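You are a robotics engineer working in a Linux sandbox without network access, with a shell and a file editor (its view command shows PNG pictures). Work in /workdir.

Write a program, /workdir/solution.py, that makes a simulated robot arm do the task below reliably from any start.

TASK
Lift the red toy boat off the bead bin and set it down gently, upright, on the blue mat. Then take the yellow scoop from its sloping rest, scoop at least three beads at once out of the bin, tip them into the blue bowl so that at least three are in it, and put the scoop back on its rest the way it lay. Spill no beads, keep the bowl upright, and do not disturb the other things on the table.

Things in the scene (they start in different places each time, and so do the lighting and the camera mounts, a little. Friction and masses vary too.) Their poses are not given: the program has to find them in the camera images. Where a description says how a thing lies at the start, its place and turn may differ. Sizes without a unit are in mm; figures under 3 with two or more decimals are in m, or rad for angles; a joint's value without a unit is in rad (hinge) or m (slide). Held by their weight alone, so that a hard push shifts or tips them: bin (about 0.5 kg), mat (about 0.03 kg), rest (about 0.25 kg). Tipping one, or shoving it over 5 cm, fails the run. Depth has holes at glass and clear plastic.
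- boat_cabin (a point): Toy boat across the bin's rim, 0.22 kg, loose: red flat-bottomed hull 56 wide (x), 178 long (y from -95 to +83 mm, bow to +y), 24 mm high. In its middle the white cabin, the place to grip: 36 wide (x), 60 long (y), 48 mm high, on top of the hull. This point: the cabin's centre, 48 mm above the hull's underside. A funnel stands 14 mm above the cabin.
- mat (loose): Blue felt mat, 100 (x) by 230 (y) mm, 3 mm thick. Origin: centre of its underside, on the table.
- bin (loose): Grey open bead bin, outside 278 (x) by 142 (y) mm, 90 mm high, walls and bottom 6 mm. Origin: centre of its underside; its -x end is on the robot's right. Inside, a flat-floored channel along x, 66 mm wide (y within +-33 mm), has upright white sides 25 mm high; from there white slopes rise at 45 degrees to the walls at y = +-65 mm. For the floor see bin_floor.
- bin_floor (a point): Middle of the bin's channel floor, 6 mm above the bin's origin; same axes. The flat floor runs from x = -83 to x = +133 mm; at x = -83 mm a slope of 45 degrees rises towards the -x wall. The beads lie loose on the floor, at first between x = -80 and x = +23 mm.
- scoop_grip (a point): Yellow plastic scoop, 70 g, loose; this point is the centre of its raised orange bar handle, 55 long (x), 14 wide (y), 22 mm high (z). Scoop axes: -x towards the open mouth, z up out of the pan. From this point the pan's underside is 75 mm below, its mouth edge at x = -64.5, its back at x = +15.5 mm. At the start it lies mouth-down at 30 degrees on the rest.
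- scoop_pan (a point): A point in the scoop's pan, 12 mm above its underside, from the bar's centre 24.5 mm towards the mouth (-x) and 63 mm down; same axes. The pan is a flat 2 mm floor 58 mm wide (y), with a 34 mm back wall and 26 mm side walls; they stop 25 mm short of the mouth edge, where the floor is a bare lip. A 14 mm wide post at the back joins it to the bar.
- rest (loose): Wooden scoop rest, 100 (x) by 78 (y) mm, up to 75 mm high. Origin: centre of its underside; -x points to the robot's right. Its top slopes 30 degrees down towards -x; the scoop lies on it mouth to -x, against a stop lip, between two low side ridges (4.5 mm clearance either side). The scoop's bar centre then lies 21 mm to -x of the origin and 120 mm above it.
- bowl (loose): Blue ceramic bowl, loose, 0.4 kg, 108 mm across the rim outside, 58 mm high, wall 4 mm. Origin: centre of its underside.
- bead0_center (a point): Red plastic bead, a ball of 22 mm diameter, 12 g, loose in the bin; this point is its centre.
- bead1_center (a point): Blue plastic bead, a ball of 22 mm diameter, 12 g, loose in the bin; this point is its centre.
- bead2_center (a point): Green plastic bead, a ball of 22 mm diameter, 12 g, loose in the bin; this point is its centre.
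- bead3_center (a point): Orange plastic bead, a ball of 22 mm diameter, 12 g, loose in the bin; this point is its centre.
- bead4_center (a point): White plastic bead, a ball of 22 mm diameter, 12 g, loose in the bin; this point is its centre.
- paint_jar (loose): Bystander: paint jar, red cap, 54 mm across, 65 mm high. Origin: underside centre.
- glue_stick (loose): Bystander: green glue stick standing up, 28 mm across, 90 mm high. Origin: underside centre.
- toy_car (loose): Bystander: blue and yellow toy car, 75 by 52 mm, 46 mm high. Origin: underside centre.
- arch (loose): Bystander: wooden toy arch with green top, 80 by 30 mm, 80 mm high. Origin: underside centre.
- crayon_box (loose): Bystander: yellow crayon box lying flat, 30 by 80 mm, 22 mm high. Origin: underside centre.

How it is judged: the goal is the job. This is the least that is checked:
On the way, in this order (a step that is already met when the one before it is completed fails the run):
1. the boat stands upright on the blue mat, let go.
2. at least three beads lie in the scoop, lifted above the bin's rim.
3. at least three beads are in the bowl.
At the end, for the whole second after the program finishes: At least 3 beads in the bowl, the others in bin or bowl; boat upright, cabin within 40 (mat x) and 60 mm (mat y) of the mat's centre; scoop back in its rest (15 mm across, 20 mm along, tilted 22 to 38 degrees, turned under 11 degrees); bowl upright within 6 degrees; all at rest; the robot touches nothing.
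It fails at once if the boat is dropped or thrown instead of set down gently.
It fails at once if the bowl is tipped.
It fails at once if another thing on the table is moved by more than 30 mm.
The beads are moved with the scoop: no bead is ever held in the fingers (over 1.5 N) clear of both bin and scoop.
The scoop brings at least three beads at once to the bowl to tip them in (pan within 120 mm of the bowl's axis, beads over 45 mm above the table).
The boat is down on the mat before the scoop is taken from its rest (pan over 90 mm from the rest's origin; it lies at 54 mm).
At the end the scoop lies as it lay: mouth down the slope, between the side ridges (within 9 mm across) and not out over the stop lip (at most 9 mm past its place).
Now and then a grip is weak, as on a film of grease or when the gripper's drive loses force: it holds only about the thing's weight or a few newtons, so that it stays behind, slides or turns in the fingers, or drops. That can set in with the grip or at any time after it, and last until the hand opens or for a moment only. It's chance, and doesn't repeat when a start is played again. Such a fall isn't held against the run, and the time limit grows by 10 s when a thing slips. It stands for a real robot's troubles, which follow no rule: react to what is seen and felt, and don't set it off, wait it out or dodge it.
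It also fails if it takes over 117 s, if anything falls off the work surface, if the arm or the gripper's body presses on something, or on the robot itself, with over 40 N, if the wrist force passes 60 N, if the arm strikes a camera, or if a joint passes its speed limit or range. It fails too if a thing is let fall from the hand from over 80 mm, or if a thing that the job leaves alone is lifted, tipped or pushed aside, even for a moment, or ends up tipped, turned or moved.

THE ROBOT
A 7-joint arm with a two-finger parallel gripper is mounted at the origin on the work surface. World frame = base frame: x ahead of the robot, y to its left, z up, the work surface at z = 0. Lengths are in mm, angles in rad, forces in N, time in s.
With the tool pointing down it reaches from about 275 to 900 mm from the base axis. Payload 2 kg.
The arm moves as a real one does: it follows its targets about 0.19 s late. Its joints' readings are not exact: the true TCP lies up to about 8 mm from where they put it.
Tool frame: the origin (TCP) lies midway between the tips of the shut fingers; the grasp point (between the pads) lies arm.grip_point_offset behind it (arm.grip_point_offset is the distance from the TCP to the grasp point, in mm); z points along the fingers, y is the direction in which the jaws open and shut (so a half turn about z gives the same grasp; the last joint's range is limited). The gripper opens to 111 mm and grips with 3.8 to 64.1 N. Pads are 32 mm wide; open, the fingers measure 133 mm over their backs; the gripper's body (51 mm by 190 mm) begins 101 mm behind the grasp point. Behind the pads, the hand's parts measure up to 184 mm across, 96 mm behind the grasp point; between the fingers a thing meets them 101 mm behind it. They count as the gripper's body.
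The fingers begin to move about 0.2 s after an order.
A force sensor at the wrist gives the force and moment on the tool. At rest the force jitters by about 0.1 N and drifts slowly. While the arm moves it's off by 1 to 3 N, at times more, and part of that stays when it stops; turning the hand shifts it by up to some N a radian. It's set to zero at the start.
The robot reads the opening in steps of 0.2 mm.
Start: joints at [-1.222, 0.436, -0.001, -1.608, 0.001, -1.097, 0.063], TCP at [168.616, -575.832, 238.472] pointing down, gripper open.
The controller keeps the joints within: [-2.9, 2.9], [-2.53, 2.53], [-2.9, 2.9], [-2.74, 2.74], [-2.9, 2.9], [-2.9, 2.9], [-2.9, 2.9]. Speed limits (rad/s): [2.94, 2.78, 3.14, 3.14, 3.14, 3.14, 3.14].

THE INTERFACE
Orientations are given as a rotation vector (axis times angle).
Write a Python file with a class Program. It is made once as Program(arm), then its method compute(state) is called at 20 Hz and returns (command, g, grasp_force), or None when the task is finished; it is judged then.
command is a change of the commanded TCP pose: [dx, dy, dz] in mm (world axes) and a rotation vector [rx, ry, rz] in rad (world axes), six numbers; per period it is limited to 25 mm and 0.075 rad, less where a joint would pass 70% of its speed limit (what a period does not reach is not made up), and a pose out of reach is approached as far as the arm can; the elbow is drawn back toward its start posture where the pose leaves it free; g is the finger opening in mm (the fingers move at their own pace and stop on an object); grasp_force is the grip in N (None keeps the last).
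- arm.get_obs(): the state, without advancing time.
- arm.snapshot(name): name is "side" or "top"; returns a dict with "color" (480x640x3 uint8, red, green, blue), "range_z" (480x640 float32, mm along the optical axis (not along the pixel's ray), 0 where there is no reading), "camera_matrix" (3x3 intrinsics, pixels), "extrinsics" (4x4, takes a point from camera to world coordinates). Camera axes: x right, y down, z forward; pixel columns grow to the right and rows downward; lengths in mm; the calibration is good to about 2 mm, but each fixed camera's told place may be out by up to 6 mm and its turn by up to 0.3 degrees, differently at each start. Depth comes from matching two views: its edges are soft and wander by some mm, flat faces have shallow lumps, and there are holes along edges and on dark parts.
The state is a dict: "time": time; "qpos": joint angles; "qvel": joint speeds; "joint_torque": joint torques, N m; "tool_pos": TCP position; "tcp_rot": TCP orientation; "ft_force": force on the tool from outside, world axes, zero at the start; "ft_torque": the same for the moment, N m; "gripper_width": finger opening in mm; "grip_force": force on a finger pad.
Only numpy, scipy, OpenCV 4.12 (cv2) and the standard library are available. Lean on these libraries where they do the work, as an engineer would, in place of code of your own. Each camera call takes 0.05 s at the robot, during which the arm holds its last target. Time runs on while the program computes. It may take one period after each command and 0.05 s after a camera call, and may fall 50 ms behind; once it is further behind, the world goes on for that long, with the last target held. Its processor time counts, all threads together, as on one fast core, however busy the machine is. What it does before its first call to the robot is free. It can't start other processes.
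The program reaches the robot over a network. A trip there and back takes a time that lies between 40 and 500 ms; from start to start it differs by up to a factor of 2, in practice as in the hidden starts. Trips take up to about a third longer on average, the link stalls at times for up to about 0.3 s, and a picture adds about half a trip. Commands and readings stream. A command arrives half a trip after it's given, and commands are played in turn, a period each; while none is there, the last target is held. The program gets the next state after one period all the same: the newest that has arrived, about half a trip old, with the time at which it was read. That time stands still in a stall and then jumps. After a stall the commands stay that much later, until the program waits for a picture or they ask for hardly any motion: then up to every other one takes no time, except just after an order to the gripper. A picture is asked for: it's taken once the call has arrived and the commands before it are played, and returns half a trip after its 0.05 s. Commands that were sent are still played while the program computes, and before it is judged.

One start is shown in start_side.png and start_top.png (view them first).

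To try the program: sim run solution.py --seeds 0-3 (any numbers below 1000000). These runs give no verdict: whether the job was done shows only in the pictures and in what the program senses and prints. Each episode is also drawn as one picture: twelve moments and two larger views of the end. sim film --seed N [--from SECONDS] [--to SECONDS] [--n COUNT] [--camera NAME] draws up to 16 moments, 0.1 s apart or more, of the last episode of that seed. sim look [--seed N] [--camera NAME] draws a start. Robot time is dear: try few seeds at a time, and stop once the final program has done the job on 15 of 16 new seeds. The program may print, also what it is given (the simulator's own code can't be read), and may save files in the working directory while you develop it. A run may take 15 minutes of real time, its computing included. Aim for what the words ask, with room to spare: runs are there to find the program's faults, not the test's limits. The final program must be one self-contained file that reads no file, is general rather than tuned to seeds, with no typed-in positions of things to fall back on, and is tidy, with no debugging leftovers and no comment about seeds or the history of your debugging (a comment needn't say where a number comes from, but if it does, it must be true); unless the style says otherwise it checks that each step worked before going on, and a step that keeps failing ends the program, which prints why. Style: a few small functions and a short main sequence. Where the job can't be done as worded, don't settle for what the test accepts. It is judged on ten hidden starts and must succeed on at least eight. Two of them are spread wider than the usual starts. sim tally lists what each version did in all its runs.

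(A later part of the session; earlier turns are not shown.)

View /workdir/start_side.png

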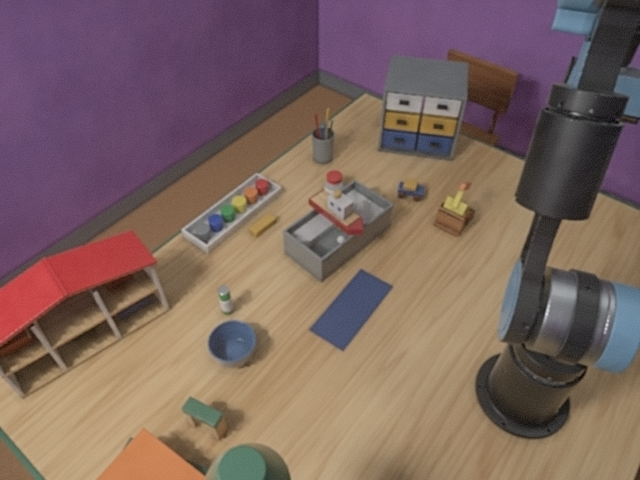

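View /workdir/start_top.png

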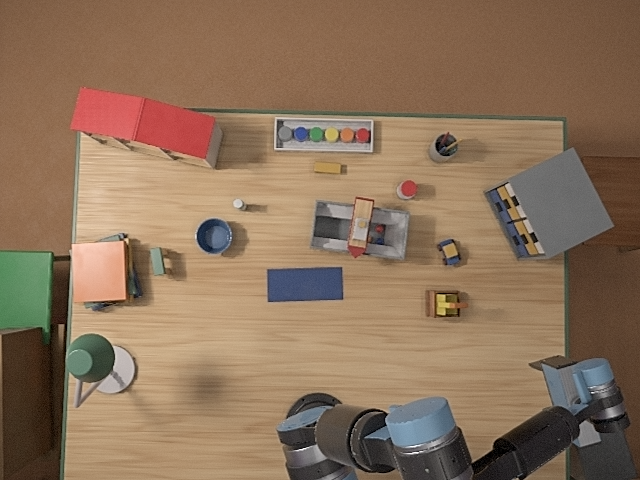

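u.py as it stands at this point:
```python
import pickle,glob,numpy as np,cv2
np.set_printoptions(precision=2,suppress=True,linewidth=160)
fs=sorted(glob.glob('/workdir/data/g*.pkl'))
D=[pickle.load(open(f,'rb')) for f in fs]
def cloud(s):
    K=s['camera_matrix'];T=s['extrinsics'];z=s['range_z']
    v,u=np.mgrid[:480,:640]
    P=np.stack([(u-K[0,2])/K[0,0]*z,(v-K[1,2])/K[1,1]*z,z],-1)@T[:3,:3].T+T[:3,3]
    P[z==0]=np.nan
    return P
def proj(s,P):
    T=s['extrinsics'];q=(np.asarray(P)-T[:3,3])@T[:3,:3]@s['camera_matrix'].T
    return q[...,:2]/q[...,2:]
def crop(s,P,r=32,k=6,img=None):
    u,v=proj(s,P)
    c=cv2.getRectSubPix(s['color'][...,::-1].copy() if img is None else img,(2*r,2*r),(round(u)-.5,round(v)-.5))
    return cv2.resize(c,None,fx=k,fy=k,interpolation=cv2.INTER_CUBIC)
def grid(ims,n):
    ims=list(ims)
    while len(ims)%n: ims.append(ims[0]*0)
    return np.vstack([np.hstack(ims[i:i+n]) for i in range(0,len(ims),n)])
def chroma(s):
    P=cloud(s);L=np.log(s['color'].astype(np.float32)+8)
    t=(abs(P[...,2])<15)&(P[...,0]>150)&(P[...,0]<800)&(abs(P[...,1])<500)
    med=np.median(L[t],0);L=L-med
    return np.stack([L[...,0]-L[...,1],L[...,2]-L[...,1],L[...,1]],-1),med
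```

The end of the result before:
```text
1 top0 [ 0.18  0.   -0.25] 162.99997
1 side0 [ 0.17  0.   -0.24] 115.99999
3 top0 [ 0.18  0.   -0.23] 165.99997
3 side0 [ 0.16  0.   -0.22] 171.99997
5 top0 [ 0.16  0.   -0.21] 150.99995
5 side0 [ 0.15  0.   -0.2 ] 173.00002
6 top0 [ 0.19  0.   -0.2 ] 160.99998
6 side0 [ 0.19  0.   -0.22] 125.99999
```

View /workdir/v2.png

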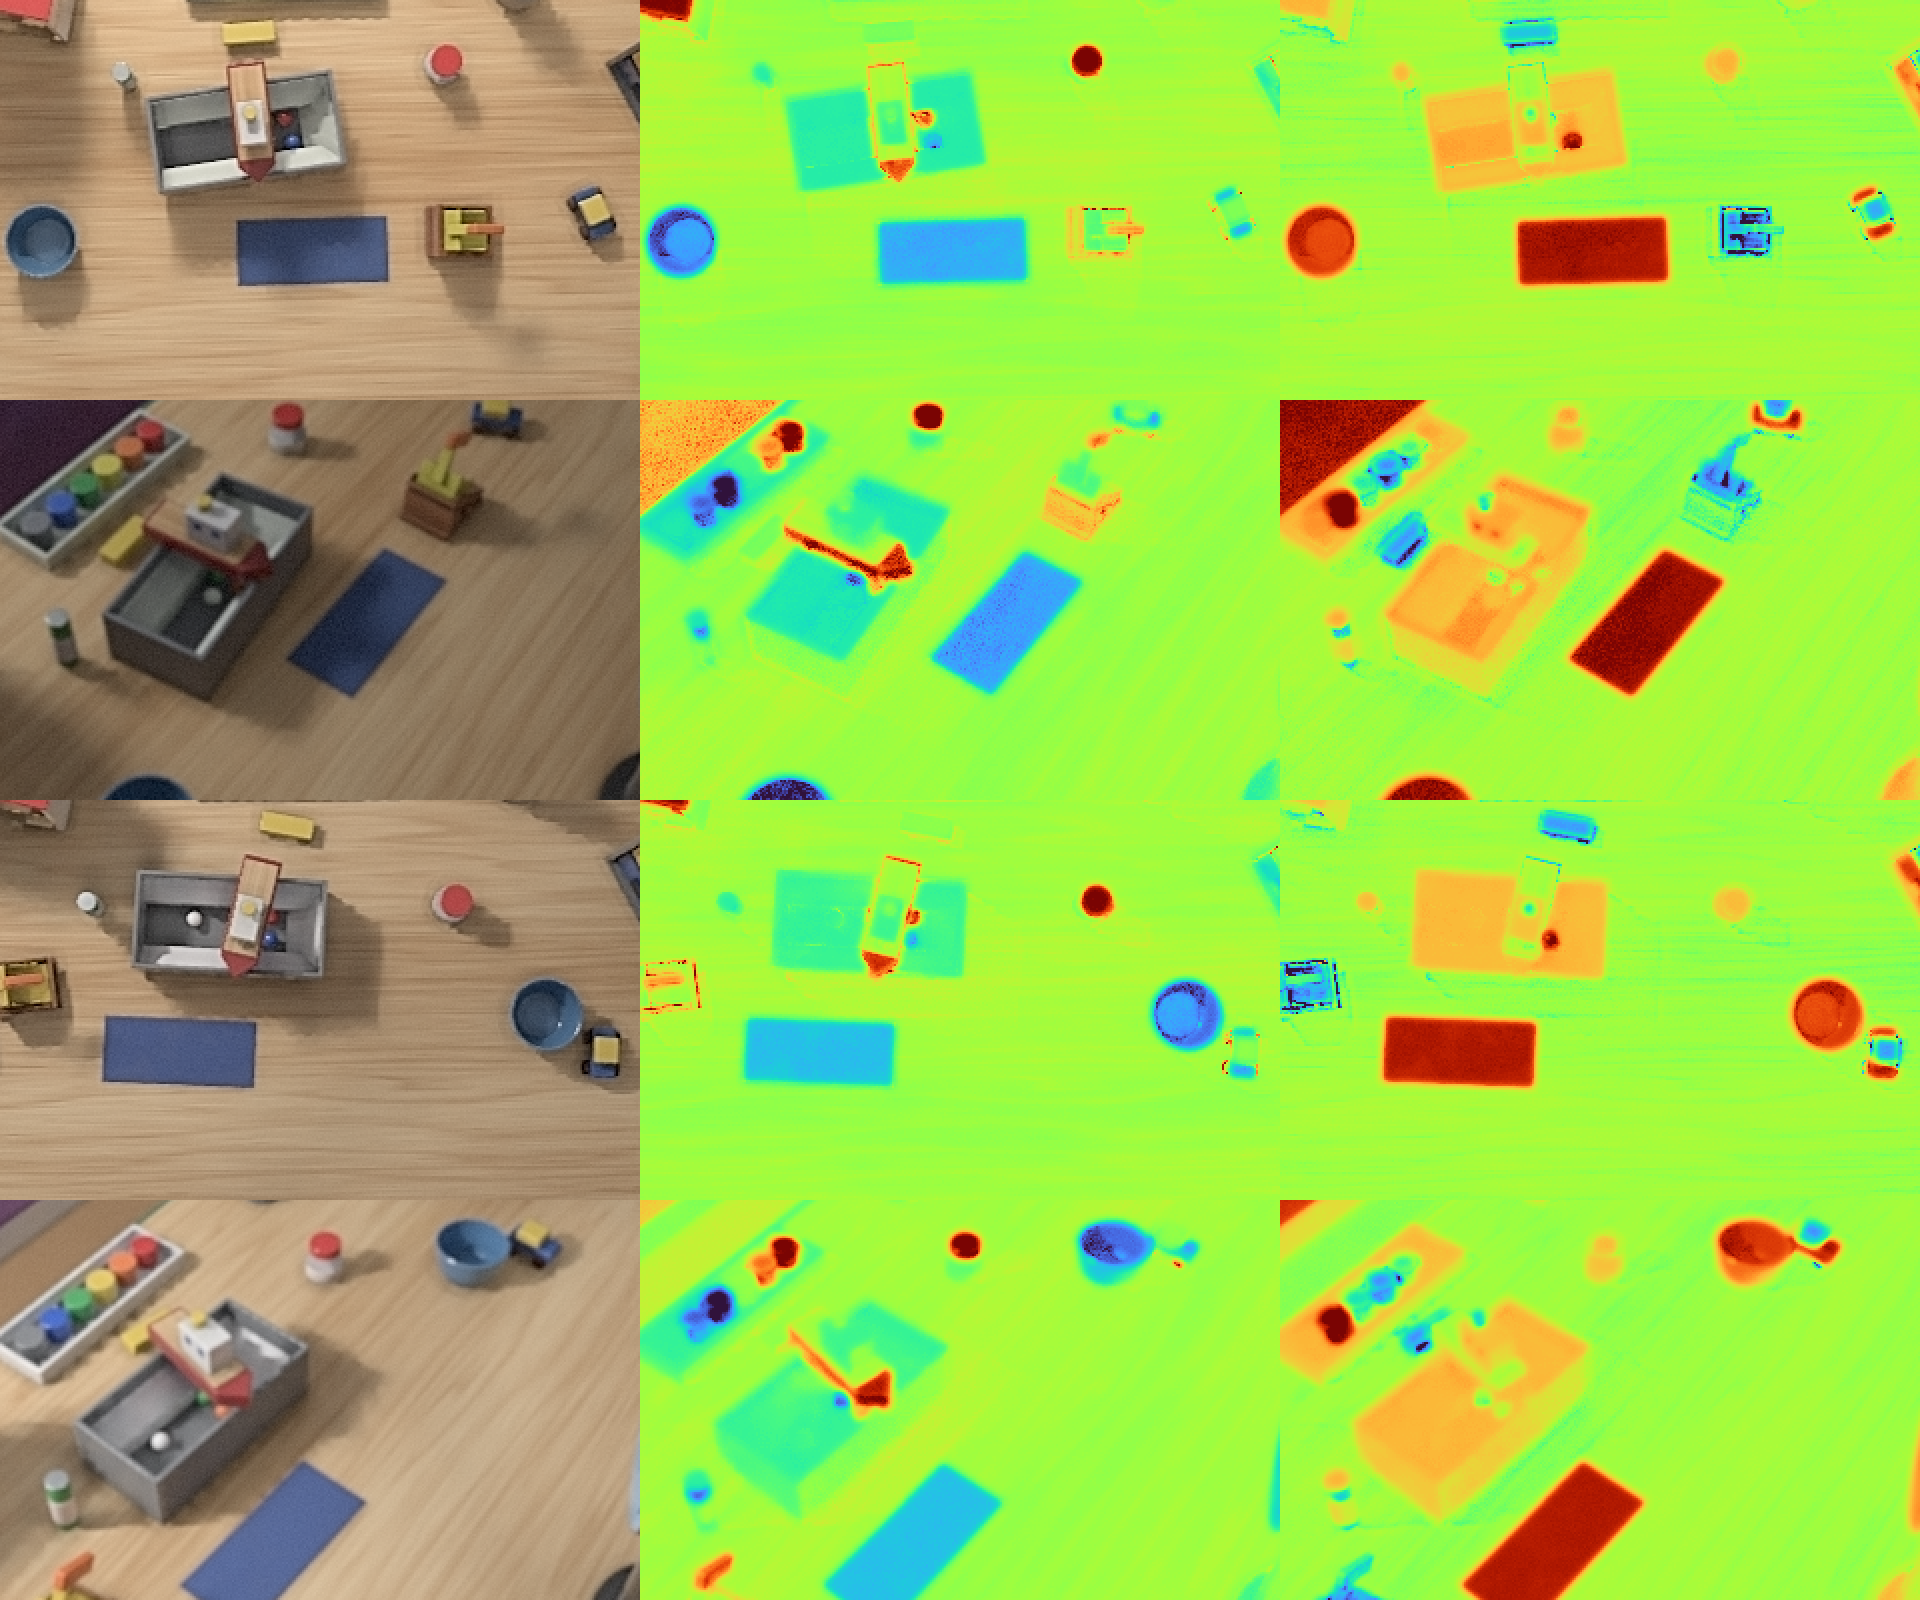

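```bash
cd /workdir; cat > probe.py <<'E'
import numpy as np, pickle
from scipy.spatial.transform import Rotation as R
def ori(yaw,pitch=0):
    return R.from_euler('ZYX',[yaw,-pitch,180],degrees=True)
class Program:
    def __init__(s, arm):
        s.arm=arm; s.g=111; s.log=[]; s.snaps=[]; s.gen=s.main(); s.f=30
    def compute(s, st):
        s.st=st
        if not s.log: s.p=st['tool_pos'].copy(); s.r=R.from_rotvec(st['tcp_rot'])
        c=next(s.gen,None)
        s.log.append(dict(st,p=s.p.copy(),r=s.r.as_rotvec(),g=s.g))
        if c is None:
            pickle.dump((s.log,s.snaps),open('/workdir/data/probe.pkl','wb')); return None
        return c,s.g,s.f
    def move(s,p,r,T):
        p0,r0=s.p.copy(),s.r; w=(r*r0.inv()).as_rotvec(); n=int(T*20)
        for i in range(1,n+1):
            t=i/n; t=t*t*(3-2*t)
            pp=p0+(np.array(p)-p0)*t; rr=R.from_rotvec(w*t)*r0
            c=np.r_[pp-s.p,(rr*s.r.inv()).as_rotvec()]; s.p,s.r=pp,rr
            yield c
    def wait(s,T):
        for i in range(int(T*20)): yield np.zeros(6)
    def snap(s):
        yield from s.wait(.8)
        s.snaps.append((s.arm.snapshot('top'),s.arm.snapshot('side'),s.arm.get_obs()))
        print(s.st['qpos'].round(2),(s.st['tool_pos']-s.p).round(2),s.st['ft_force'].round(2),s.st['ft_torque'].round(3))
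    def main(s):
        yield from s.move([450,-280,260],ori(-90),2.5)
        s.g=50
        yield from s.move([450,-280,190],ori(-90,-30),1.5)
        yield from s.snap()
        yield from s.move([580,0,240],ori(-90,0),2)
        yield from s.snap()
        yield from s.move([580,0,240],ori(-90,20),1)
        yield from s.snap()
        yield from s.move([450,400,190],ori(-90,-30),2.5)
        yield from s.snap()
        s.g=0
        yield from s.move([330,200,150],ori(-90,0),2)
        yield from s.move([330,200,15],ori(-90,0),1.5)
        yield from s.snap()
        f0=s.st['ft_force'][2]
        for i in range(100):
            s.p=s.p+[0,0,-.25]; yield np.r_[0,0,-.25,0,0,0]
            if s.st['ft_force'][2]-f0>4: break
        yield from s.wait(1)
        yield from s.move([330,200,50],ori(-90,0),1)
        yield from s.wait(.5)
E
sim run probe.py --seeds 1; python3 - <<'E'
from u import *
log,sn=pickle.load(open('data/probe.pkl','rb'))
for l in log[::4][:-40]+log[-160::2]: print(round(l['time'],2),l['p'],l['tool_pos']-l['p'],l['ft_force'],l['ft_torque'],l['gripper_width'].__round__(1),l['g'])
ims=[]
for t,s,o in sn:
    ims+=[crop(t,o['tool_pos'],64,3),crop(s,o['tool_pos'],64,3)]
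cv2.imwrite('v.png',grid(ims,4))
E
```

View /workdir/v.png

```text
seed 1: ran (27.37 s)
  peaks (forces smoothed over 0.04 s; joint_speed as a share of its limit): {'wrist_N': 58.64, 'joint_speed': 0.25}
  printed:
    [-0.84  0.57  0.15 -1.58  0.32 -1.35  0.75] [ 0.79 -0.11  1.46] [-0.19 -0.23 -0.39] [-0.551 -0.003 -0.004]
    [ 0.    0.38  0.09 -1.68 -0.04 -1.08  1.67] [ 0.06 -1.43  0.85] [-0.18 -0.    0.35] [-0.01   0.001  0.   ]
    [ 0.31  0.45 -0.06 -1.68 -0.35 -1.12  1.99] [-0.14 -1.5   0.95] [0.21 0.25 0.16] [ 0.377  0.006 -0.003]
    [ 0.35  0.36  0.21 -1.93  0.62 -0.68  1.66] [ 0.1  -0.63  0.57] [-0.31  0.01 -0.19] [-0.569  0.002 -0.002]
    [ 0.71  0.52 -0.08 -2.3   0.12 -0.33  2.1 ] [-0.32 -0.74  0.84] [ 0.01 -0.46  0.18] [-0.022  0.007  0.004]
seed 1 drawn, picture: /workdir/pics/film_17_1.png
1 run
0.0 [ 168.85 -574.99  237.78] [-0.33 -0.35 -0.03] [0. 0. 0.] [ 0. -0.  0.] 111.1 111
0.13 [ 176.4  -567.07  238.37] [-7.88 -8.28 -0.6 ] [ 0.01  0.04 -0.1 ] [-0. -0. -0.] 111.1 111
0.33 [ 192.6  -550.08  239.65] [-23.1  -24.28  -2.03] [-0.48 -0.6   0.32] [-0.03  0.03  0.  ] 111.1 111
0.51 [ 215.71 -525.82  241.48] [-39.73 -41.84  -3.09] [-0.35  0.9   0.94] [-0.01  0.01  0.  ] 111.1 111
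0.72 [ 244.01 -496.13  243.72] [-52.6 -55.7  -3.5] [-0.65 -0.4  -2.37] [-0.02  0.02 -0.  ] 111.1 111
0.93 [ 275.77 -462.81  246.23] [-60.75 -64.61  -3.97] [-1.31 -0.   -0.58] [-0.01  0.02 -0.  ] 111.1 111
1.13 [ 309.26 -427.67  248.87] [-66.28 -70.63  -4.25] [-1.6   0.26 -0.68] [-0.01  0.01 -0.  ] 111.1 111
1.31 [ 342.75 -392.53  251.52] [-72.87 -77.2   -4.62] [-0.85  0.55  1.91] [-0.01 -0.   -0.01] 111.1 111
1.52 [ 374.51 -359.21  254.03] [-70.18 -74.28  -4.32] [ 0.04 -0.98  0.56] [ 0.  0. -0.] 111.1 111
1.7 [ 402.81 -329.51  256.27] [-67.61 -71.85  -4.08] [-1.46 -0.81 -0.68] [ 0.01  0.   -0.  ] 111.1 111
1.93 [ 425.92 -305.26  258.1 ] [-53.15 -57.11  -2.95] [ 1.69  0.98 -0.52] [ 0.01  0.   -0.  ] 111.1 111
2.13 [ 442.12 -288.27  259.38] [-41.8  -43.41  -2.71] [-1.73  2.15 -0.58] [ 0.02 -0.   -0.01] 111.1 111
2.33 [ 449.67 -280.35  259.97] [-26.74 -27.61  -0.5 ] [0.51 0.3  0.7 ] [ 0.02 -0.01 -0.  ] 111.1 111
2.53 [ 450.   -280.    258.04] [-9.67 -9.53  2.87] [-0.39  1.34  0.33] [ 0.03 -0.01 -0.  ] 111.1 50
2.72 [ 450.   -280.    250.35] [-1.62 -1.82 10.44] [ 0.22 -0.11  0.3 ] [ 0.03 -0.02 -0.  ] 111.1 50
2.93 [ 450.   -280.    238.67] [ 0.41  0.39 20.25] [-0.73  0.22  0.79] [ 0.01 -0.   -0.01] 88.6 50
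3.12 [ 450. -280.  225.] [-0.53 -0.92 27.28] [ 0.52 -0.36  0.42] [-0.07  0.01  0.  ] 51.8 50
3.32 [ 450.   -280.    211.33] [-0.8  -1.42 29.49] [-0.52  0.15 -0.49] [-0.15  0.    0.  ] 50.0 50
3.52 [ 450.   -280.    199.65] [-1.03 -1.88 27.1 ] [-2.18  0.24 -0.52] [-0.27 -0.    0.  ] 50.0 50
3.73 [ 450.   -280.    191.96] [-1.16 -2.23 20.88] [ 0.83  0.41 -1.28] [-0.39 -0.   -0.  ] 50.0 50
3.92 [ 450. -280.  190.] [-0.65 -1.46 10.98] [-1.2  -0.3  -1.76] [-0.49 -0.01 -0.  ] 50.0 50
4.12 [ 450. -280.  190.] [-0.26 -0.9   3.13] [-0.23 -0.63 -0.53] [-0.56 -0.    0.  ] 50.0 50
4.32 [ 450. -280.  190.] [-0.03 -0.55  0.94] [ 0.04 -0.32 -0.5 ] [-0.57  0.    0.  ] 50.0 50
4.53 [ 450. -280.  190.] [0.57 0.04 1.38] [-0.2  -0.09 -0.59] [-0.55  0.   -0.01] 50.0 50
4.73 [ 450.24 -279.48  190.09] [ 0.55 -0.63  1.37] [-0.19 -0.23 -0.39] [-0.55 -0.   -0.  ] 50.0 50
5.51 [ 455.59 -267.97  192.15] [ -5.49 -12.5   -1.4 ] [-0.02 -0.1  -0.11] [-0.56 -0.   -0.01] 50.0 50
5.72 [ 466.78 -243.85  196.45] [-16.47 -35.45  -6.74] [-0.58 -0.53 -0.74] [-0.61  0.02  0.01] 50.0 50
5.92 [ 482.27 -210.5   202.41] [-26.15 -56.73 -10.42] [-1.37 -0.09 -1.39] [-0.59  0.02  0.01] 50.0 50
6.12 [ 500.48 -171.26  209.42] [-32.38 -71.18 -11.57] [-0.03  0.23 -0.46] [-0.52  0.01  0.01] 50.0 50
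6.32 [ 519.87 -129.51  216.87] [-37.82 -82.76 -13.7 ] [-0.96 -0.48 -1.5 ] [-0.46  0.01 -0.  ] 50.0 50
6.53 [538.87 -88.59 224.18] [-38.15 -83.29 -13.38] [ 0.36 -0.93 -0.11] [-0.36 -0.    0.  ] 50.0 50
6.69 [555.91 -51.88 230.74] [-39.33 -85.32 -13.54] [-1.76 -2.19  1.58] [-0.29  0.   -0.  ] 50.0 50
6.89 [569.45 -22.72 235.94] [-34.15 -72.96 -11.34] [ 0.48 -1.3  -0.75] [-0.2  -0.02 -0.01] 50.0 50
7.12 [577.92  -4.49 239.2 ] [-24.33 -48.59  -7.5 ] [-1.33  2.76  0.98] [-0.1  -0.01 -0.01] 50.0 50
7.32 [580.   0. 240.] [-12.   -22.91  -1.95] [-0.72 -1.    0.07] [-0.03 -0.   -0.  ] 50.0 50
7.51 [580.   0. 240.] [-3.69 -4.    0.92] [-0.24 -0.38  0.77] [ 0.03 -0.   -0.  ] 50.0 50
7.72 [580.   0. 240.] [-0.57 -0.2   1.04] [0.18 0.07 0.4 ] [-0. -0.  0.] 50.0 50
7.92 [580.   0. 240.] [-0.06 -2.22  0.9 ] [-0.24 -0.41  0.17] [-0.02  0.01 -0.01] 50.0 50
8.09 [580.   0. 240.] [ 0.06 -1.43  0.85] [-0.18 -0.    0.35] [-0.01  0.    0.  ] 50.0 50
8.85 [580.   0. 240.] [ 0.1  -0.52  0.73] [-0.09  0.09  0.1 ] [-0.01  0.    0.  ] 50.0 50
9.07 [580.   0. 240.] [ 0.1  -1.25  0.87] [-0.14 -0.2  -0.06] [-0.03  0.01 -0.  ] 50.0 50
9.28 [580.   0. 240.] [ 0.78 -1.06  1.26] [-0.26  0.24  0.06] [ 0.03  0.   -0.01] 50.0 50
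9.48 [580.   0. 240.] [ 0.52 -0.44  1.09] [-0.21  0.35 -0.18] [0.15 0.   0.  ] 50.0 50
9.68 [580.   0. 240.] [0.42 0.9  0.8 ] [ 0.5   0.13 -0.16] [0.26 0.01 0.  ] 50.0 50
9.88 [580.   0. 240.] [0.45 2.09 0.33] [-0.04  0.19  0.23] [ 0.36  0.   -0.  ] 50.0 50
10.06 [580.   0. 240.] [0.12 1.11 0.17] [0.35 0.62 0.42] [0.38 0.   0.  ] 50.0 50
10.26 [580.   0. 240.] [-0.41 -1.66  0.77] [0.27 0.15 0.39] [ 0.36  0.01 -0.01] 50.0 50
10.47 [579.85   0.47 239.94] [ 0.02 -1.97  1.01] [0.21 0.25 0.16] [ 0.38  0.01 -0.  ] 50.0 50
11.26 [576.36  11.2  238.6 ] [  3.72 -11.74   2.14] [0.24 0.34 0.27] [ 0.37  0.01 -0.  ] 50.0 50
11.46 [568.88  34.21 235.72] [ 10.62 -32.58   4.26] [ 0.25 -0.22  0.17] [ 0.34  0.01 -0.  ] 50.0 50
11.66 [558.21  67.06 231.62] [ 17.48 -54.05   6.63] [-0.61 -1.32  0.08] [ 0.31  0.01 -0.  ] 50.0 50
11.85 [545.14 107.28 226.59] [ 24.04 -73.55   9.85] [-1.01 -0.2   1.82] [ 0.26 -0.   -0.  ] 50.0 50
12.06 [530.47 152.41 220.95] [ 27.96 -85.73  11.27] [ 0.76  0.32 -0.1 ] [ 0.2  0.  -0. ] 50.0 50
12.26 [515. 200. 215.] [ 30.62 -93.63  12.37] [0.08 1.99 0.29] [ 0.11  0.01 -0.  ] 50.0 50
12.45 [499.53 247.59 209.05] [ 32.2  -98.39  13.04] [0.6  0.15 0.85] [ 0.02 -0.   -0.  ] 50.0 50
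12.66 [484.86 292.72 203.41] [ 30.86 -94.22  12.64] [ 0.13 -0.81  1.68] [-0.1   0.01  0.  ] 50.0 50
12.85 [471.79 332.94 198.38] [ 29.09 -88.97  12.1 ] [ 0.22  0.22 -0.08] [-0.21  0.01 -0.  ] 50.0 50
13.06 [461.12 365.79 194.28] [ 24.25 -74.6   10.45] [-0.77  0.4  -0.11] [-0.32  0.    0.  ] 50.0 50
13.24 [453.64 388.8  191.4 ] [ 19.15 -59.94   9.13] [ 1.59  0.7  -0.17] [-0.39  0.01  0.  ] 50.0 50
13.46 [450.15 399.53 190.06] [ 11.01 -34.76   7.03] [-0.44 -1.44 -0.04] [-0.47  0.01  0.  ] 50.0 50
13.64 [450. 400. 190.] [  4.02 -13.87   4.2 ] [ 0.3   0.05 -1.26] [-0.52  0.02  0.01] 50.0 50
13.86 [450. 400. 190.] [ 0.58 -2.45  1.79] [ 0.09  0.1  -1.21] [-0.56  0.   -0.  ] 50.0 50
14.02 [450. 400. 190.] [ 0.15 -0.73  1.05] [-0.02 -0.32 -0.77] [-0.56  0.   -0.  ] 50.0 50
14.25 [450. 400. 190.] [-0.1  -0.85  0.46] [-0.08 -0.2   0.04] [-0.57 -0.    0.  ] 50.0 50
15.02 [448.08 396.79 189.36] [2.03 2.71 1.37] [-0.21 -0.55 -0.36] [-0.56  0.   -0.01] 50.0 0
15.22 [440.26 383.77 186.75] [ 9.83 15.57  3.94] [-0.17 -0.12 -0.59] [-0.56 -0.01 -0.  ] 50.0 0
15.43 [427.77 362.94 182.59] [20.22 31.93  6.38] [ 0.41 -0.82  0.7 ] [-0.54 -0.03 -0.01] 18.7 0
15.62 [412.03 336.72 177.34] [27.81 45.74  9.64] [-0.95  0.13 -0.59] [-0.5  -0.01 -0.01] 0.5 0
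15.81 [394.5  307.49 171.5 ] [35.46 58.93 12.69] [ 0.48  0.48 -1.4 ] [-0.46 -0.01 -0.  ] 0.5 0
16.03 [376.6  277.67 165.53] [37.6  62.18 13.12] [-0.73 -0.48 -0.42] [-0.41 -0.   -0.01] 0.5 0
16.23 [359.79 249.64 159.93] [37.18 61.9  13.2 ] [-0.46  1.22 -0.7 ] [-0.33  0.   -0.01] 0.5 0
16.41 [345.49 225.82 155.16] [35.84 59.92 12.86] [ 0.38  0.17 -0.9 ] [-0.26 -0.    0.  ] 0.5 0
16.62 [335.16 208.59 151.72] [27.66 46.51 10.24] [ 0.12 -0.28  0.3 ] [-0.18  0.01 -0.  ] 0.5 0
16.82 [330.22 200.37 150.07] [17.84 30.22  7.02] [-0.1   0.96 -1.28] [-0.11  0.02  0.  ] 0.5 0
17.02 [330.   200.   146.22] [ 7.45 12.82  7.26] [0.28 0.02 0.23] [-0.06  0.02  0.01] 0.5 0
17.22 [330.   200.   131.38] [ 1.5   2.41 19.85] [-0.25  0.17 -0.62] [-0.04  0.02  0.  ] 0.5 0
17.32 [330.   200.   120.84] [ 0.49  0.56 29.9 ] [ 0.02 -0.33 -0.22] [-0.03  0.02 -0.  ] 0.5 0
17.42 [330.   200.   108.86] [ 0.75  0.15 40.05] [-0.3  -0.13  0.07] [-0.01  0.   -0.  ] 0.5 0
17.52 [330.   200.    95.92] [ 1.09 -0.31 47.94] [0.68 0.18 0.2 ] [-0.03 -0.01  0.  ] 0.5 0
17.62 [330.  200.   82.5] [ 0.64 -0.36 53.3 ] [-0.67  0.46 -0.14] [-0.01  0.01 -0.  ] 0.5 0
17.71 [330.   200.    69.08] [ 0.27 -0.4  57.6 ] [ 0.77  1.53 -0.41] [ 0.    0.01 -0.01] 0.5 0
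17.83 [330.   200.    56.14] [ 0.27 -0.95 56.36] [-0.03  0.63  0.23] [-0.02  0.    0.  ] 0.5 0
17.93 [330.   200.    44.16] [ 0.26 -0.99 56.92] [0.45 0.69 0.2 ] [-0.01 -0.   -0.01] 0.5 0
18.02 [330.   200.    33.62] [ 0.2  -1.02 54.33] [ 0.31  0.52 -0.2 ] [-0.01  0.   -0.  ] 0.5 0
18.12 [330. 200.  25.] [ 0.12 -1.09 50.73] [ 0.84 -0.06  0.59] [-0.01  0.    0.  ] 0.5 0
18.23 [330.   200.    18.78] [ 0.   -1.22 41.72] [-0.4   0.4   0.73] [-0.01 -0.    0.  ] 0.5 0
18.32 [330.   200.    15.44] [-0.1  -1.34 33.8 ] [0.57 0.73 0.2 ] [-0.01  0.01 -0.  ] 0.5 0
18.43 [330. 200.  15.] [-0.24 -1.5  23.16] [-0.15  0.16  0.3 ] [-0.   -0.   -0.01] 0.5 0
18.52 [330. 200.  15.] [-0.34 -1.38 14.63] [-0.41  0.34  0.7 ] [-0.01  0.01 -0.  ] 0.5 0
18.62 [330. 200.  15.] [-0.29 -1.09  7.17] [-0.43 -0.54 -0.5 ] [-0.01 -0.01  0.  ] 0.5 0
18.73 [330. 200.  15.] [-0.19 -0.94  3.1 ] [ 0.04 -0.73 -0.03] [-0.01 -0.   -0.  ] 0.5 0
18.82 [330. 200.  15.] [ 0.01 -0.7   1.6 ] [ 0.14 -0.15  0.08] [-0.02  0.    0.  ] 0.5 0
18.92 [330. 200.  15.] [ 0.25 -0.33  1.39] [-0.09 -0.35  0.1 ] [-0.01 -0.   -0.  ] 0.5 0
19.02 [330. 200.  15.] [ 0.14 -0.08  1.27] [-0.23 -0.21  0.43] [-0.01 -0.    0.01] 0.5 0
19.12 [330. 200.  15.] [-0.07 -0.38  1.08] [-0.27 -0.36 -0.21] [-0.02 -0.    0.  ] 0.5 0
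19.22 [330.   200.    14.75] [-0.32 -0.74  1.09] [ 0.01 -0.46  0.18] [-0.02  0.01  0.  ] 0.5 0
19.93 [330.   200.    14.25] [ 0.17 -0.45  1.47] [-0.12 -0.32  0.16] [-0.01  0.    0.  ] 0.5 0
20.04 [330.   200.    13.75] [ 0.15 -0.45  1.98] [-0.27 -0.42  0.2 ] [-0.02  0.   -0.  ] 0.5 0
20.12 [330.   200.    13.25] [ 0.12 -0.5   2.43] [-0.28 -0.15  0.14] [-0.01  0.    0.  ] 0.5 0
20.23 [330.   200.    12.75] [-0.11 -0.63  2.64] [0.05 0.3  0.01] [-0.01  0.   -0.  ] 0.5 0
20.33 [330.   200.    12.25] [-0.27 -0.72  2.64] [-0.12 -0.19 -0.22] [-0.01  0.    0.  ] 0.5 0
20.43 [330.   200.    11.75] [-0.12 -0.63  2.62] [ 0.09  0.21 -0.49] [-0.01  0.   -0.  ] 0.5 0
20.53 [330.   200.    11.25] [-0.07 -0.59  2.65] [ 0.   -0.1   0.08] [-0.02  0.01  0.  ] 0.5 0
20.62 [330.   200.    10.75] [-0.03 -0.55  2.79] [-0.13 -0.63 -0.16] [-0.02 -0.    0.  ] 0.5 0
20.73 [330.   200.    10.25] [ 0.05 -0.52  2.83] [-0.05 -0.38  0.43] [-0.02  0.   -0.  ] 0.5 0
20.83 [330.   200.     9.75] [ 0.07 -0.51  2.84] [-0.17 -0.68  0.32] [-0.01 -0.   -0.01] 0.5 0
20.93 [330.   200.     9.25] [ 0.08 -0.5   2.82] [-0.04 -0.43  0.02] [-0.01 -0.    0.  ] 0.5 0
21.04 [330.   200.     8.75] [ 0.07 -0.51  2.78] [-0.33 -0.19  0.36] [-0.01  0.   -0.  ] 0.5 0
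21.1 [330.   200.     8.25] [ 0.08 -0.51  2.99] [-0.04 -0.26  0.14] [-0.02 -0.    0.  ] 0.5 0
21.21 [330.   200.     7.75] [ 0.1  -0.49  2.96] [-0.03 -0.18  0.08] [-0.01  0.    0.01] 0.5 0
21.32 [330.   200.     7.25] [ 0.09 -0.49  2.88] [-0.01 -0.07  0.01] [-0.01 -0.    0.  ] 0.5 0
21.44 [330.   200.     6.75] [ 0.09 -0.5   2.79] [-0.21 -0.18  0.14] [-0.02  0.    0.  ] 0.5 0
21.53 [330.   200.     6.25] [ 0.09 -0.5   2.83] [-0.47  0.08  0.42] [-0.02  0.    0.  ] 0.5 0
21.63 [330.   200.     5.75] [ 0.09 -0.49  2.83] [ 0.26 -0.18  0.4 ] [-0.01 -0.    0.  ] 0.5 0
21.73 [330.   200.     5.25] [ 0.09 -0.48  2.83] [-0.02 -0.36  0.62] [-0.01  0.    0.01] 0.5 0
21.84 [330.   200.     4.75] [ 0.1  -0.48  2.79] [-0.17  0.14  0.37] [-0.02 -0.    0.  ] 0.5 0
21.94 [330.   200.     4.25] [ 0.11 -0.49  2.8 ] [-0.15 -0.15  0.15] [-0.02  0.   -0.01] 0.5 0
22.02 [330.   200.     3.75] [ 0.11 -0.49  2.88] [-0.34 -0.02  0.17] [-0.02 -0.    0.  ] 0.5 0
22.13 [330.   200.     3.25] [ 0.14 -0.46  2.84] [ 0.13  0.27 -0.09] [-0.01 -0.01  0.  ] 0.5 0
22.23 [330.   200.     2.75] [ 0.14 -0.45  2.84] [ 0.22 -0.04  0.07] [-0.01 -0.    0.  ] 0.5 0
22.34 [330.   200.     2.25] [ 0.15 -0.45  2.8 ] [-0.07 -0.01  0.34] [-0.01  0.01 -0.  ] 0.5 0
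22.43 [330.   200.     1.75] [ 0.18 -0.43  2.85] [ 0.04 -0.17  0.28] [-0.01  0.    0.  ] 0.5 0
22.54 [330.   200.     1.25] [ 0.2  -0.41  2.81] [-0.07  0.24  0.47] [-0.02  0.   -0.  ] 0.5 0
22.64 [330.   200.     0.75] [ 0.22 -0.4   2.82] [-0.41 -0.25  0.56] [-0.01  0.   -0.  ] 0.5 0
22.73 [330.   200.     0.25] [ 0.24 -0.37  2.86] [-0.16 -0.26  0.06] [-0.01  0.    0.  ] 0.5 0
22.84 [330.   200.    -0.25] [ 0.26 -0.34  2.82] [0.03 0.31 0.51] [-0.01 -0.    0.01] 0.5 0
22.94 [330.   200.    -0.75] [ 0.29 -0.3   2.84] [0.15 0.51 0.42] [-0.02  0.    0.  ] 0.5 0
23.02 [330.   200.    -1.25] [ 0.31 -0.28  2.92] [-0.2   0.16  0.39] [-0.01  0.01 -0.  ] 0.5 0
23.12 [330.   200.    -1.75] [ 0.35 -0.26  2.98] [-0.12  0.27  0.09] [-0.02  0.   -0.01] 0.5 0
23.24 [330.   200.    -2.25] [ 0.38 -0.23  2.87] [0.01 0.04 0.36] [-0.02  0.01 -0.  ] 0.5 0
23.32 [330.   200.    -2.75] [ 0.39 -0.23  2.96] [-0.38  0.17  0.23] [-0.01 -0.   -0.  ] 0.5 0
23.44 [330.   200.    -2.75] [ 0.35 -0.25  2.67] [-1.43  0.74 25.21] [ 0.    0.4  -0.03] 0.5 0
23.53 [330.   200.    -2.75] [ 0.35 -0.24  2.66] [-2.28  0.18 30.27] [-0.16  0.59 -0.03] 0.5 0
23.63 [330.   200.    -2.75] [ 0.32 -0.26  2.6 ] [-4.28  1.18 47.27] [ 0.05  1.04 -0.03] 0.5 0
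23.73 [330.   200.    -2.75] [ 0.35 -0.25  2.59] [-5.31  1.38 52.93] [ 0.05  1.3  -0.02] 0.5 0
23.83 [330.   200.    -2.75] [ 0.35 -0.24  2.6 ] [-5.83  1.37 55.54] [ 0.11  1.47 -0.01] 0.5 0
23.93 [330.   200.    -2.75] [ 0.34 -0.26  2.59] [-6.42  1.99 56.39] [ 0.19  1.58 -0.  ] 0.5 0
24.04 [330.   200.    -2.75] [ 0.34 -0.26  2.58] [-6.95  2.57 57.24] [0.29 1.71 0.01] 0.5 0
24.14 [330.   200.    -2.75] [ 0.35 -0.26  2.59] [-7.27  2.86 57.52] [0.33 1.8  0.02] 0.5 0
24.23 [330.   200.    -2.75] [ 0.34 -0.26  2.59] [-7.28  2.69 57.66] [0.32 1.78 0.02] 0.5 0
24.34 [330.   200.    -2.75] [ 0.35 -0.26  2.59] [-7.35  2.56 57.95] [0.31 1.81 0.01] 0.5 0
24.43 [330.   200.    -1.27] [ 0.35 -0.25  1.11] [-7.31  2.46 57.82] [0.31 1.83 0.02] 0.5 0
24.53 [330.   200.     2.74] [ 0.35 -0.26 -2.9 ] [-7.74  2.58 58.18] [0.31 1.85 0.02] 0.5 0
24.64 [330.   200.     8.64] [ 0.33 -0.27 -8.81] [-7.6   2.5  57.86] [0.31 1.87 0.02] 0.5 0
24.74 [330.   200.    15.82] [  0.35  -0.25 -15.96] [-6.07  2.98 49.38] [0.42 1.58 0.01] 0.5 0
24.82 [330.   200.    23.62] [  0.37  -0.27 -23.66] [-1.73  2.45 13.13] [ 0.41  0.46 -0.01] 0.5 0
24.94 [330.   200.    31.43] [ -1.2   -1.45 -29.27] [-0.05  0.12 -1.16] [-0.02  0.03 -0.  ] 0.5 0
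25.03 [330.   200.    38.61] [ -1.32  -1.78 -31.47] [ 0.3  -0.2  -0.77] [-0.02  0.01 -0.  ] 0.5 0
25.13 [330.   200.    44.51] [ -0.37  -1.05 -29.75] [0.96 0.78 0.13] [-0.01 -0.01 -0.  ] 0.5 0
25.23 [330.   200.    48.52] [  0.18  -0.43 -25.55] [ 0.08 -0.34  0.52] [ 0.   -0.01 -0.  ] 0.5 0
25.33 [330. 200.  50.] [  0.31  -0.19 -19.2 ] [-0.23  0.18  0.01] [-0.01 -0.   -0.01] 0.5 0
25.44 [330. 200.  50.] [  0.33  -0.15 -11.58] [-0.44 -0.48  0.28] [-0.02  0.01  0.  ] 0.5 0
25.54 [330. 200.  50.] [ 0.35 -0.14 -5.82] [-0.07 -0.49 -0.99] [-0. -0.  0.] 0.5 0
25.61 [330. 200.  50.] [ 0.35 -0.15 -2.94] [0.15 0.25 0.32] [-0.01 -0.   -0.  ] 0.5 0
25.7 [330. 200.  50.] [ 0.34 -0.17 -0.57] [ 0.59 -0.2  -0.17] [-0.01  0.    0.01] 0.5 0
25.84 [330. 200.  50.] [ 0.02 -0.5   0.21] [ 0.29  0.24 -0.1 ] [-0.01  0.    0.  ] 0.5 0
```

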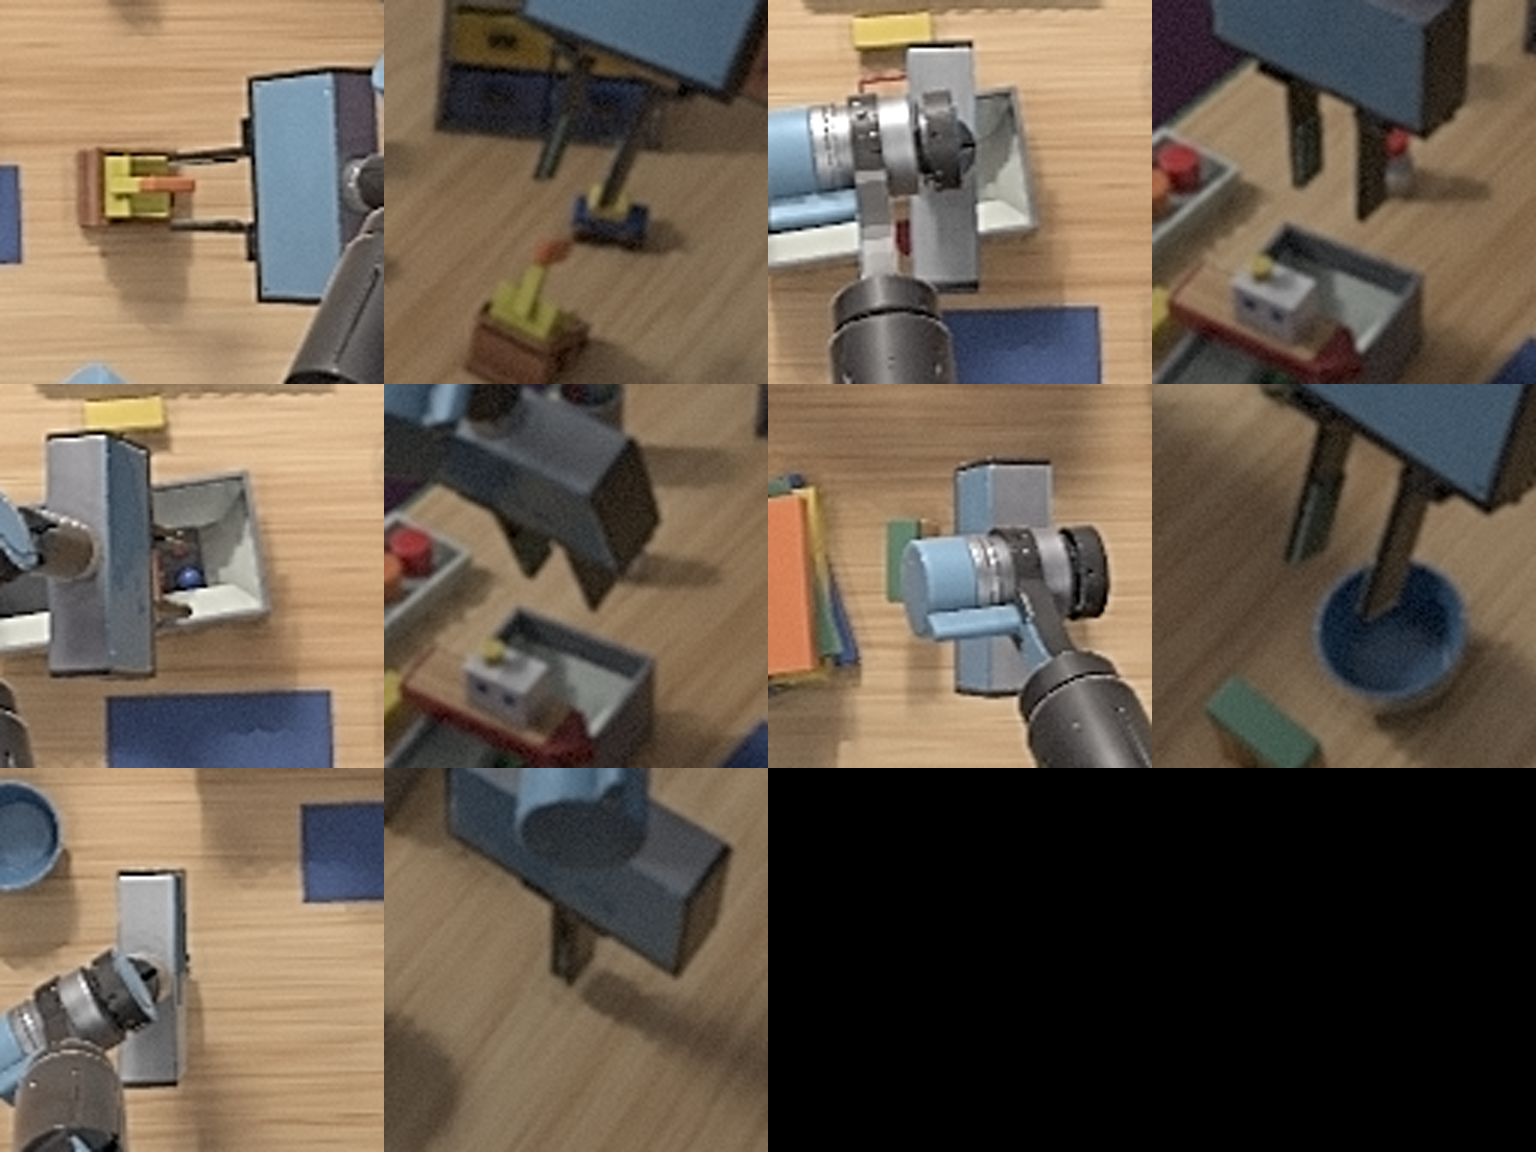

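```bash
cd /workdir; cat > per.py <<'E'
import cv2
import numpy as np
from scipy.optimize import differential_evolution, least_squares
from scipy.spatial import ConvexHull
from scipy.spatial.transform import Rotation

def pose(x=0, y=0, z=0, yaw=0, pitch=0, roll=0):
    v = np.stack(np.broadcast_arrays(x, y, z, yaw, pitch, roll), -1).astype(float)
    T = np.tile(np.eye(4), v.shape[:-1] + (1, 1))
    T[..., :3, :3] = Rotation.from_euler("ZYX", v[..., 3:], degrees=True).as_matrix()
    T[..., :3, 3] = v[..., :3]
    return T

def apply(T, points):
    return np.asarray(points) @ np.swapaxes(T[..., :3, :3], -1, -2) + (T[..., None, :3, 3] if T.ndim > 2 else T[:3, 3])

class View:
    def __init__(self, shot, fix=np.eye(4)):
        self.K, self.T, self.depth = shot["camera_matrix"], fix @ shot["extrinsics"], shot["range_z"]
        v, u = np.indices(self.depth.shape)
        rays = np.dstack([u, v, np.ones_like(u)]) @ np.linalg.inv(self.K).T
        self.xyz = apply(self.T, rays * np.where(self.depth > 0, self.depth, np.nan)[..., None])
        x, y, z = self.xyz.transpose(2, 0, 1)
        self.near = (x > 150) & (x < 850) & (abs(y) < 600)
        self.table = self.near & (abs(z) < 20)
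        self.rgb=shot['color']
        log = np.log(shot["color"].astype(np.float32) + 8)
        log -= np.median(log[self.table][::7], axis=0)
        self.tint = log[..., [0, 2]] - log[..., [1]]
        self.light = log[..., 1]
        smooth = cv2.GaussianBlur(np.dstack([np.exp(self.light/2)*2, 1.5*self.tint]), (0, 0), 0.7)
        gx, gy = (cv2.Scharr(smooth, -1, *d, scale=1 / 32) for d in ((1, 0), (0, 1)))
        self.edges = np.dstack([(gx * gx).sum(2), (gx * gy).sum(2), (gy * gy).sum(2)])

    def project(self, points, T=np.eye(4)):
        p = apply(np.linalg.inv(self.T) @ T, points) @ self.K.T
        return (p[..., :2] / p[..., 2:]).astype(np.float32), p[..., 2]

def sample(image, uv):
    return cv2.remap(image, uv, None, cv2.INTER_LINEAR)

def level(shot):
    view = View(shot)
    p = view.xyz[view.table][::10]
    def fix(v): return view.T * 0 + pose(*view.T[:3, 3]) @ pose(0, 0, v[0], 0, v[1], v[2]) @ pose(*-view.T[:3, 3])
    return fix(least_squares(lambda v: apply(fix(v), p)[:, 2], np.zeros(3), loss="cauchy", f_scale=6).x)

def calibrate(shots, dbg=None):
    fixes = [level(s) for s in shots]
    step = 3.
    grid = np.dstack([*np.meshgrid(np.arange(150, 850, step), np.arange(-600, 600, step)), np.zeros((400, 234))])
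    maps, flat = [], True
    for view in map(View, shots, fixes):
        uv, _ = view.project(grid)
        img = sample(view.light + view.tint[..., 1]*0, uv)
        maps.append(cv2.GaussianBlur(img, (0, 0), 1.2) - cv2.GaussianBlur(img, (0, 0), 4))
        flat &= sample(cv2.medianBlur(np.nan_to_num(view.xyz[..., 2], nan=0).astype(np.float32),5)-20, uv) < -8
    mask = cv2.erode(np.uint8(flat), np.ones((13, 13)))
    cc, W = cv2.findTransformECC(maps[1], maps[0], np.eye(2, 3, dtype=np.float32), cv2.MOTION_AFFINE, (3, 40, 1e-5), mask, 1)
    src = np.argwhere(mask)[::50, ::-1].astype(np.float32)
    dst = src @ W[:, :2].T + W[:, 2]
    S, _ = cv2.estimateAffinePartial2D(src * step + [150, -600], dst * step + [150, -600], method=cv2.LMEDS)
    F = np.eye(4); F[:2, :2] = S[:, :2]; F[:2, 3] = S[:, 2]; F[2, 2] = np.hypot(*S[0, :2])
    if dbg is not None: dbg.update(cc=cc, W=W, F=F, maps=maps, mask=mask)
    return [fixes[0], F @ fixes[1]]
E
python3 - <<'E'
from u import *
from per import *
import time
for d in D:
  for k in '01':
    g={};t=time.process_time();fx=calibrate([d['top'+k],d['side'+k]],g)
    print(round(time.process_time()-t,2),round(g['cc'],2),((g['W'][:,:2]-np.eye(2))*1000).ravel(),apply(g['F'],[500,0,0])-[500,0,0],end=' | ')
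  print()
cv2.imwrite('v.png',cv2.resize(np.hstack([np.clip(128+m*1500,0,255)*(.5+.5*g['mask']) for m in g['maps']]),None,fx=2.5,fy=2.5))
E
```

View /workdir/v.png

```text
0.43 0.95 [ 2.59  2.62 -6.23  2.42] [3.07 3.05 0.  ] | 0.48 0.95 [ 2.51  2.98 -6.79  1.35] [3.04 3.46 0.  ] | 
0.44 0.94 [ 3.69 -2.45 -5.9   3.81] [-1.72  1.99  0.  ] | 0.35 0.94 [ 3.77 -1.88 -4.6   2.21] [-0.39  3.45  0.  ] | 
0.34 0.95 [10.83  2.81 -4.68 10.9 ] [-2.9  -5.85  0.  ] | 0.34 0.94 [10.86  2.86 -7.21 10.09] [-1.07 -5.19  0.  ] | 
0.4 0.94 [ 6.38 -1.94 -7.77  2.52] [-0.07 -7.2   0.  ] | 0.3 0.94 [ 6.05 -1.81 -4.99  2.05] [-0.06 -7.14  0.  ] | 
0.38 0.93 [ -1.84   6.97 -15.27  -4.24] [-3.32  1.33  0.  ] | 0.32 0.93 [ -1.68   6.52 -12.98  -3.33] [-2.33  0.08  0.  ] | 
0.33 0.93 [  9.7    5.92 -16.88   8.52] [ 4.77 -0.4   0.  ] | 0.46 0.93 [  9.37   5.8  -16.15   7.93] [ 3.88 -0.04  0.  ] | 
0.5 0.94 [ 3.88 -4.93  1.32 -0.62] [ 0.76 -2.46  0.  ] | 0.48 0.94 [ 4.09 -5.18 -2.12 -0.54] [-3.   -3.27  0.  ] | 
0.45 0.93 [-0.47  1.1  -8.63 -2.25] [-5.4  -4.23  0.  ] | 0.45 0.94 [-1.11  1.34 -3.51 -2.49] [-6.24 -4.57  0.  ] | 
0.44 0.96 [ 0.79  2.17 -3.58 -1.47] [1.38 1.39 0.  ] | 0.44 0.95 [ 0.55  2.12 -1.9  -1.48] [1.51 1.24 0.  ] | 
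0.48 0.93 [  4.09   8.   -15.09   3.47] [3.81 0.35 0.  ] | 0.49 0.93 [  4.04   8.09 -14.32   3.04] [0.57 0.39 0.  ] | 
0.52 0.92 [ -9.31   4.52 -10.06 -11.23] [-2.9  -4.06  0.  ] | 0.52 0.93 [-10.34   4.7   -5.97 -11.47] [-3.22 -3.76  0.  ] | 
0.51 0.94 [-2.08  0.63 -3.55 -4.21] [-12.48   0.7    0.  ] | 0.82 0.36 [  -4.35    2.03 -118.83  -24.29] [-12.73 -35.16   0.  ] | 
0.51 0.91 [  4.57   9.19 -14.54   3.4 ] [-1.96 -8.22  0.  ] | 0.5 0.91 [  4.98   8.86 -14.76   3.7 ] [  0.62 -10.2    0.  ] | 
0.35 0.92 [ 0.63  0.29 -4.23  0.28] [2.26 3.04 0.  ] | 0.34 0.91 [ 0.66  0.36 -4.5  -0.85] [2.26 3.32 0.  ] | 
0.53 0.92 [-2.13  0.23 -9.99 -6.04] [-3.98  6.37  0.  ] | 0.4 0.91 [-3.18  0.03 -8.87 -6.27] [-2.88  5.62  0.  ] | 
0.37 0.94 [-3.37 -2.35  0.48 -4.27] [ 0.39 -0.91  0.  ] | 0.38 0.93 [-3.77 -2.07  0.39 -3.75] [ 3.42 -1.14  0.  ] | 
[ WARN:0@14.793] global loadsave.cpp:1063 imwrite_ Unsupported depth image for selected encoder is fallbacked to CV_8U.
```

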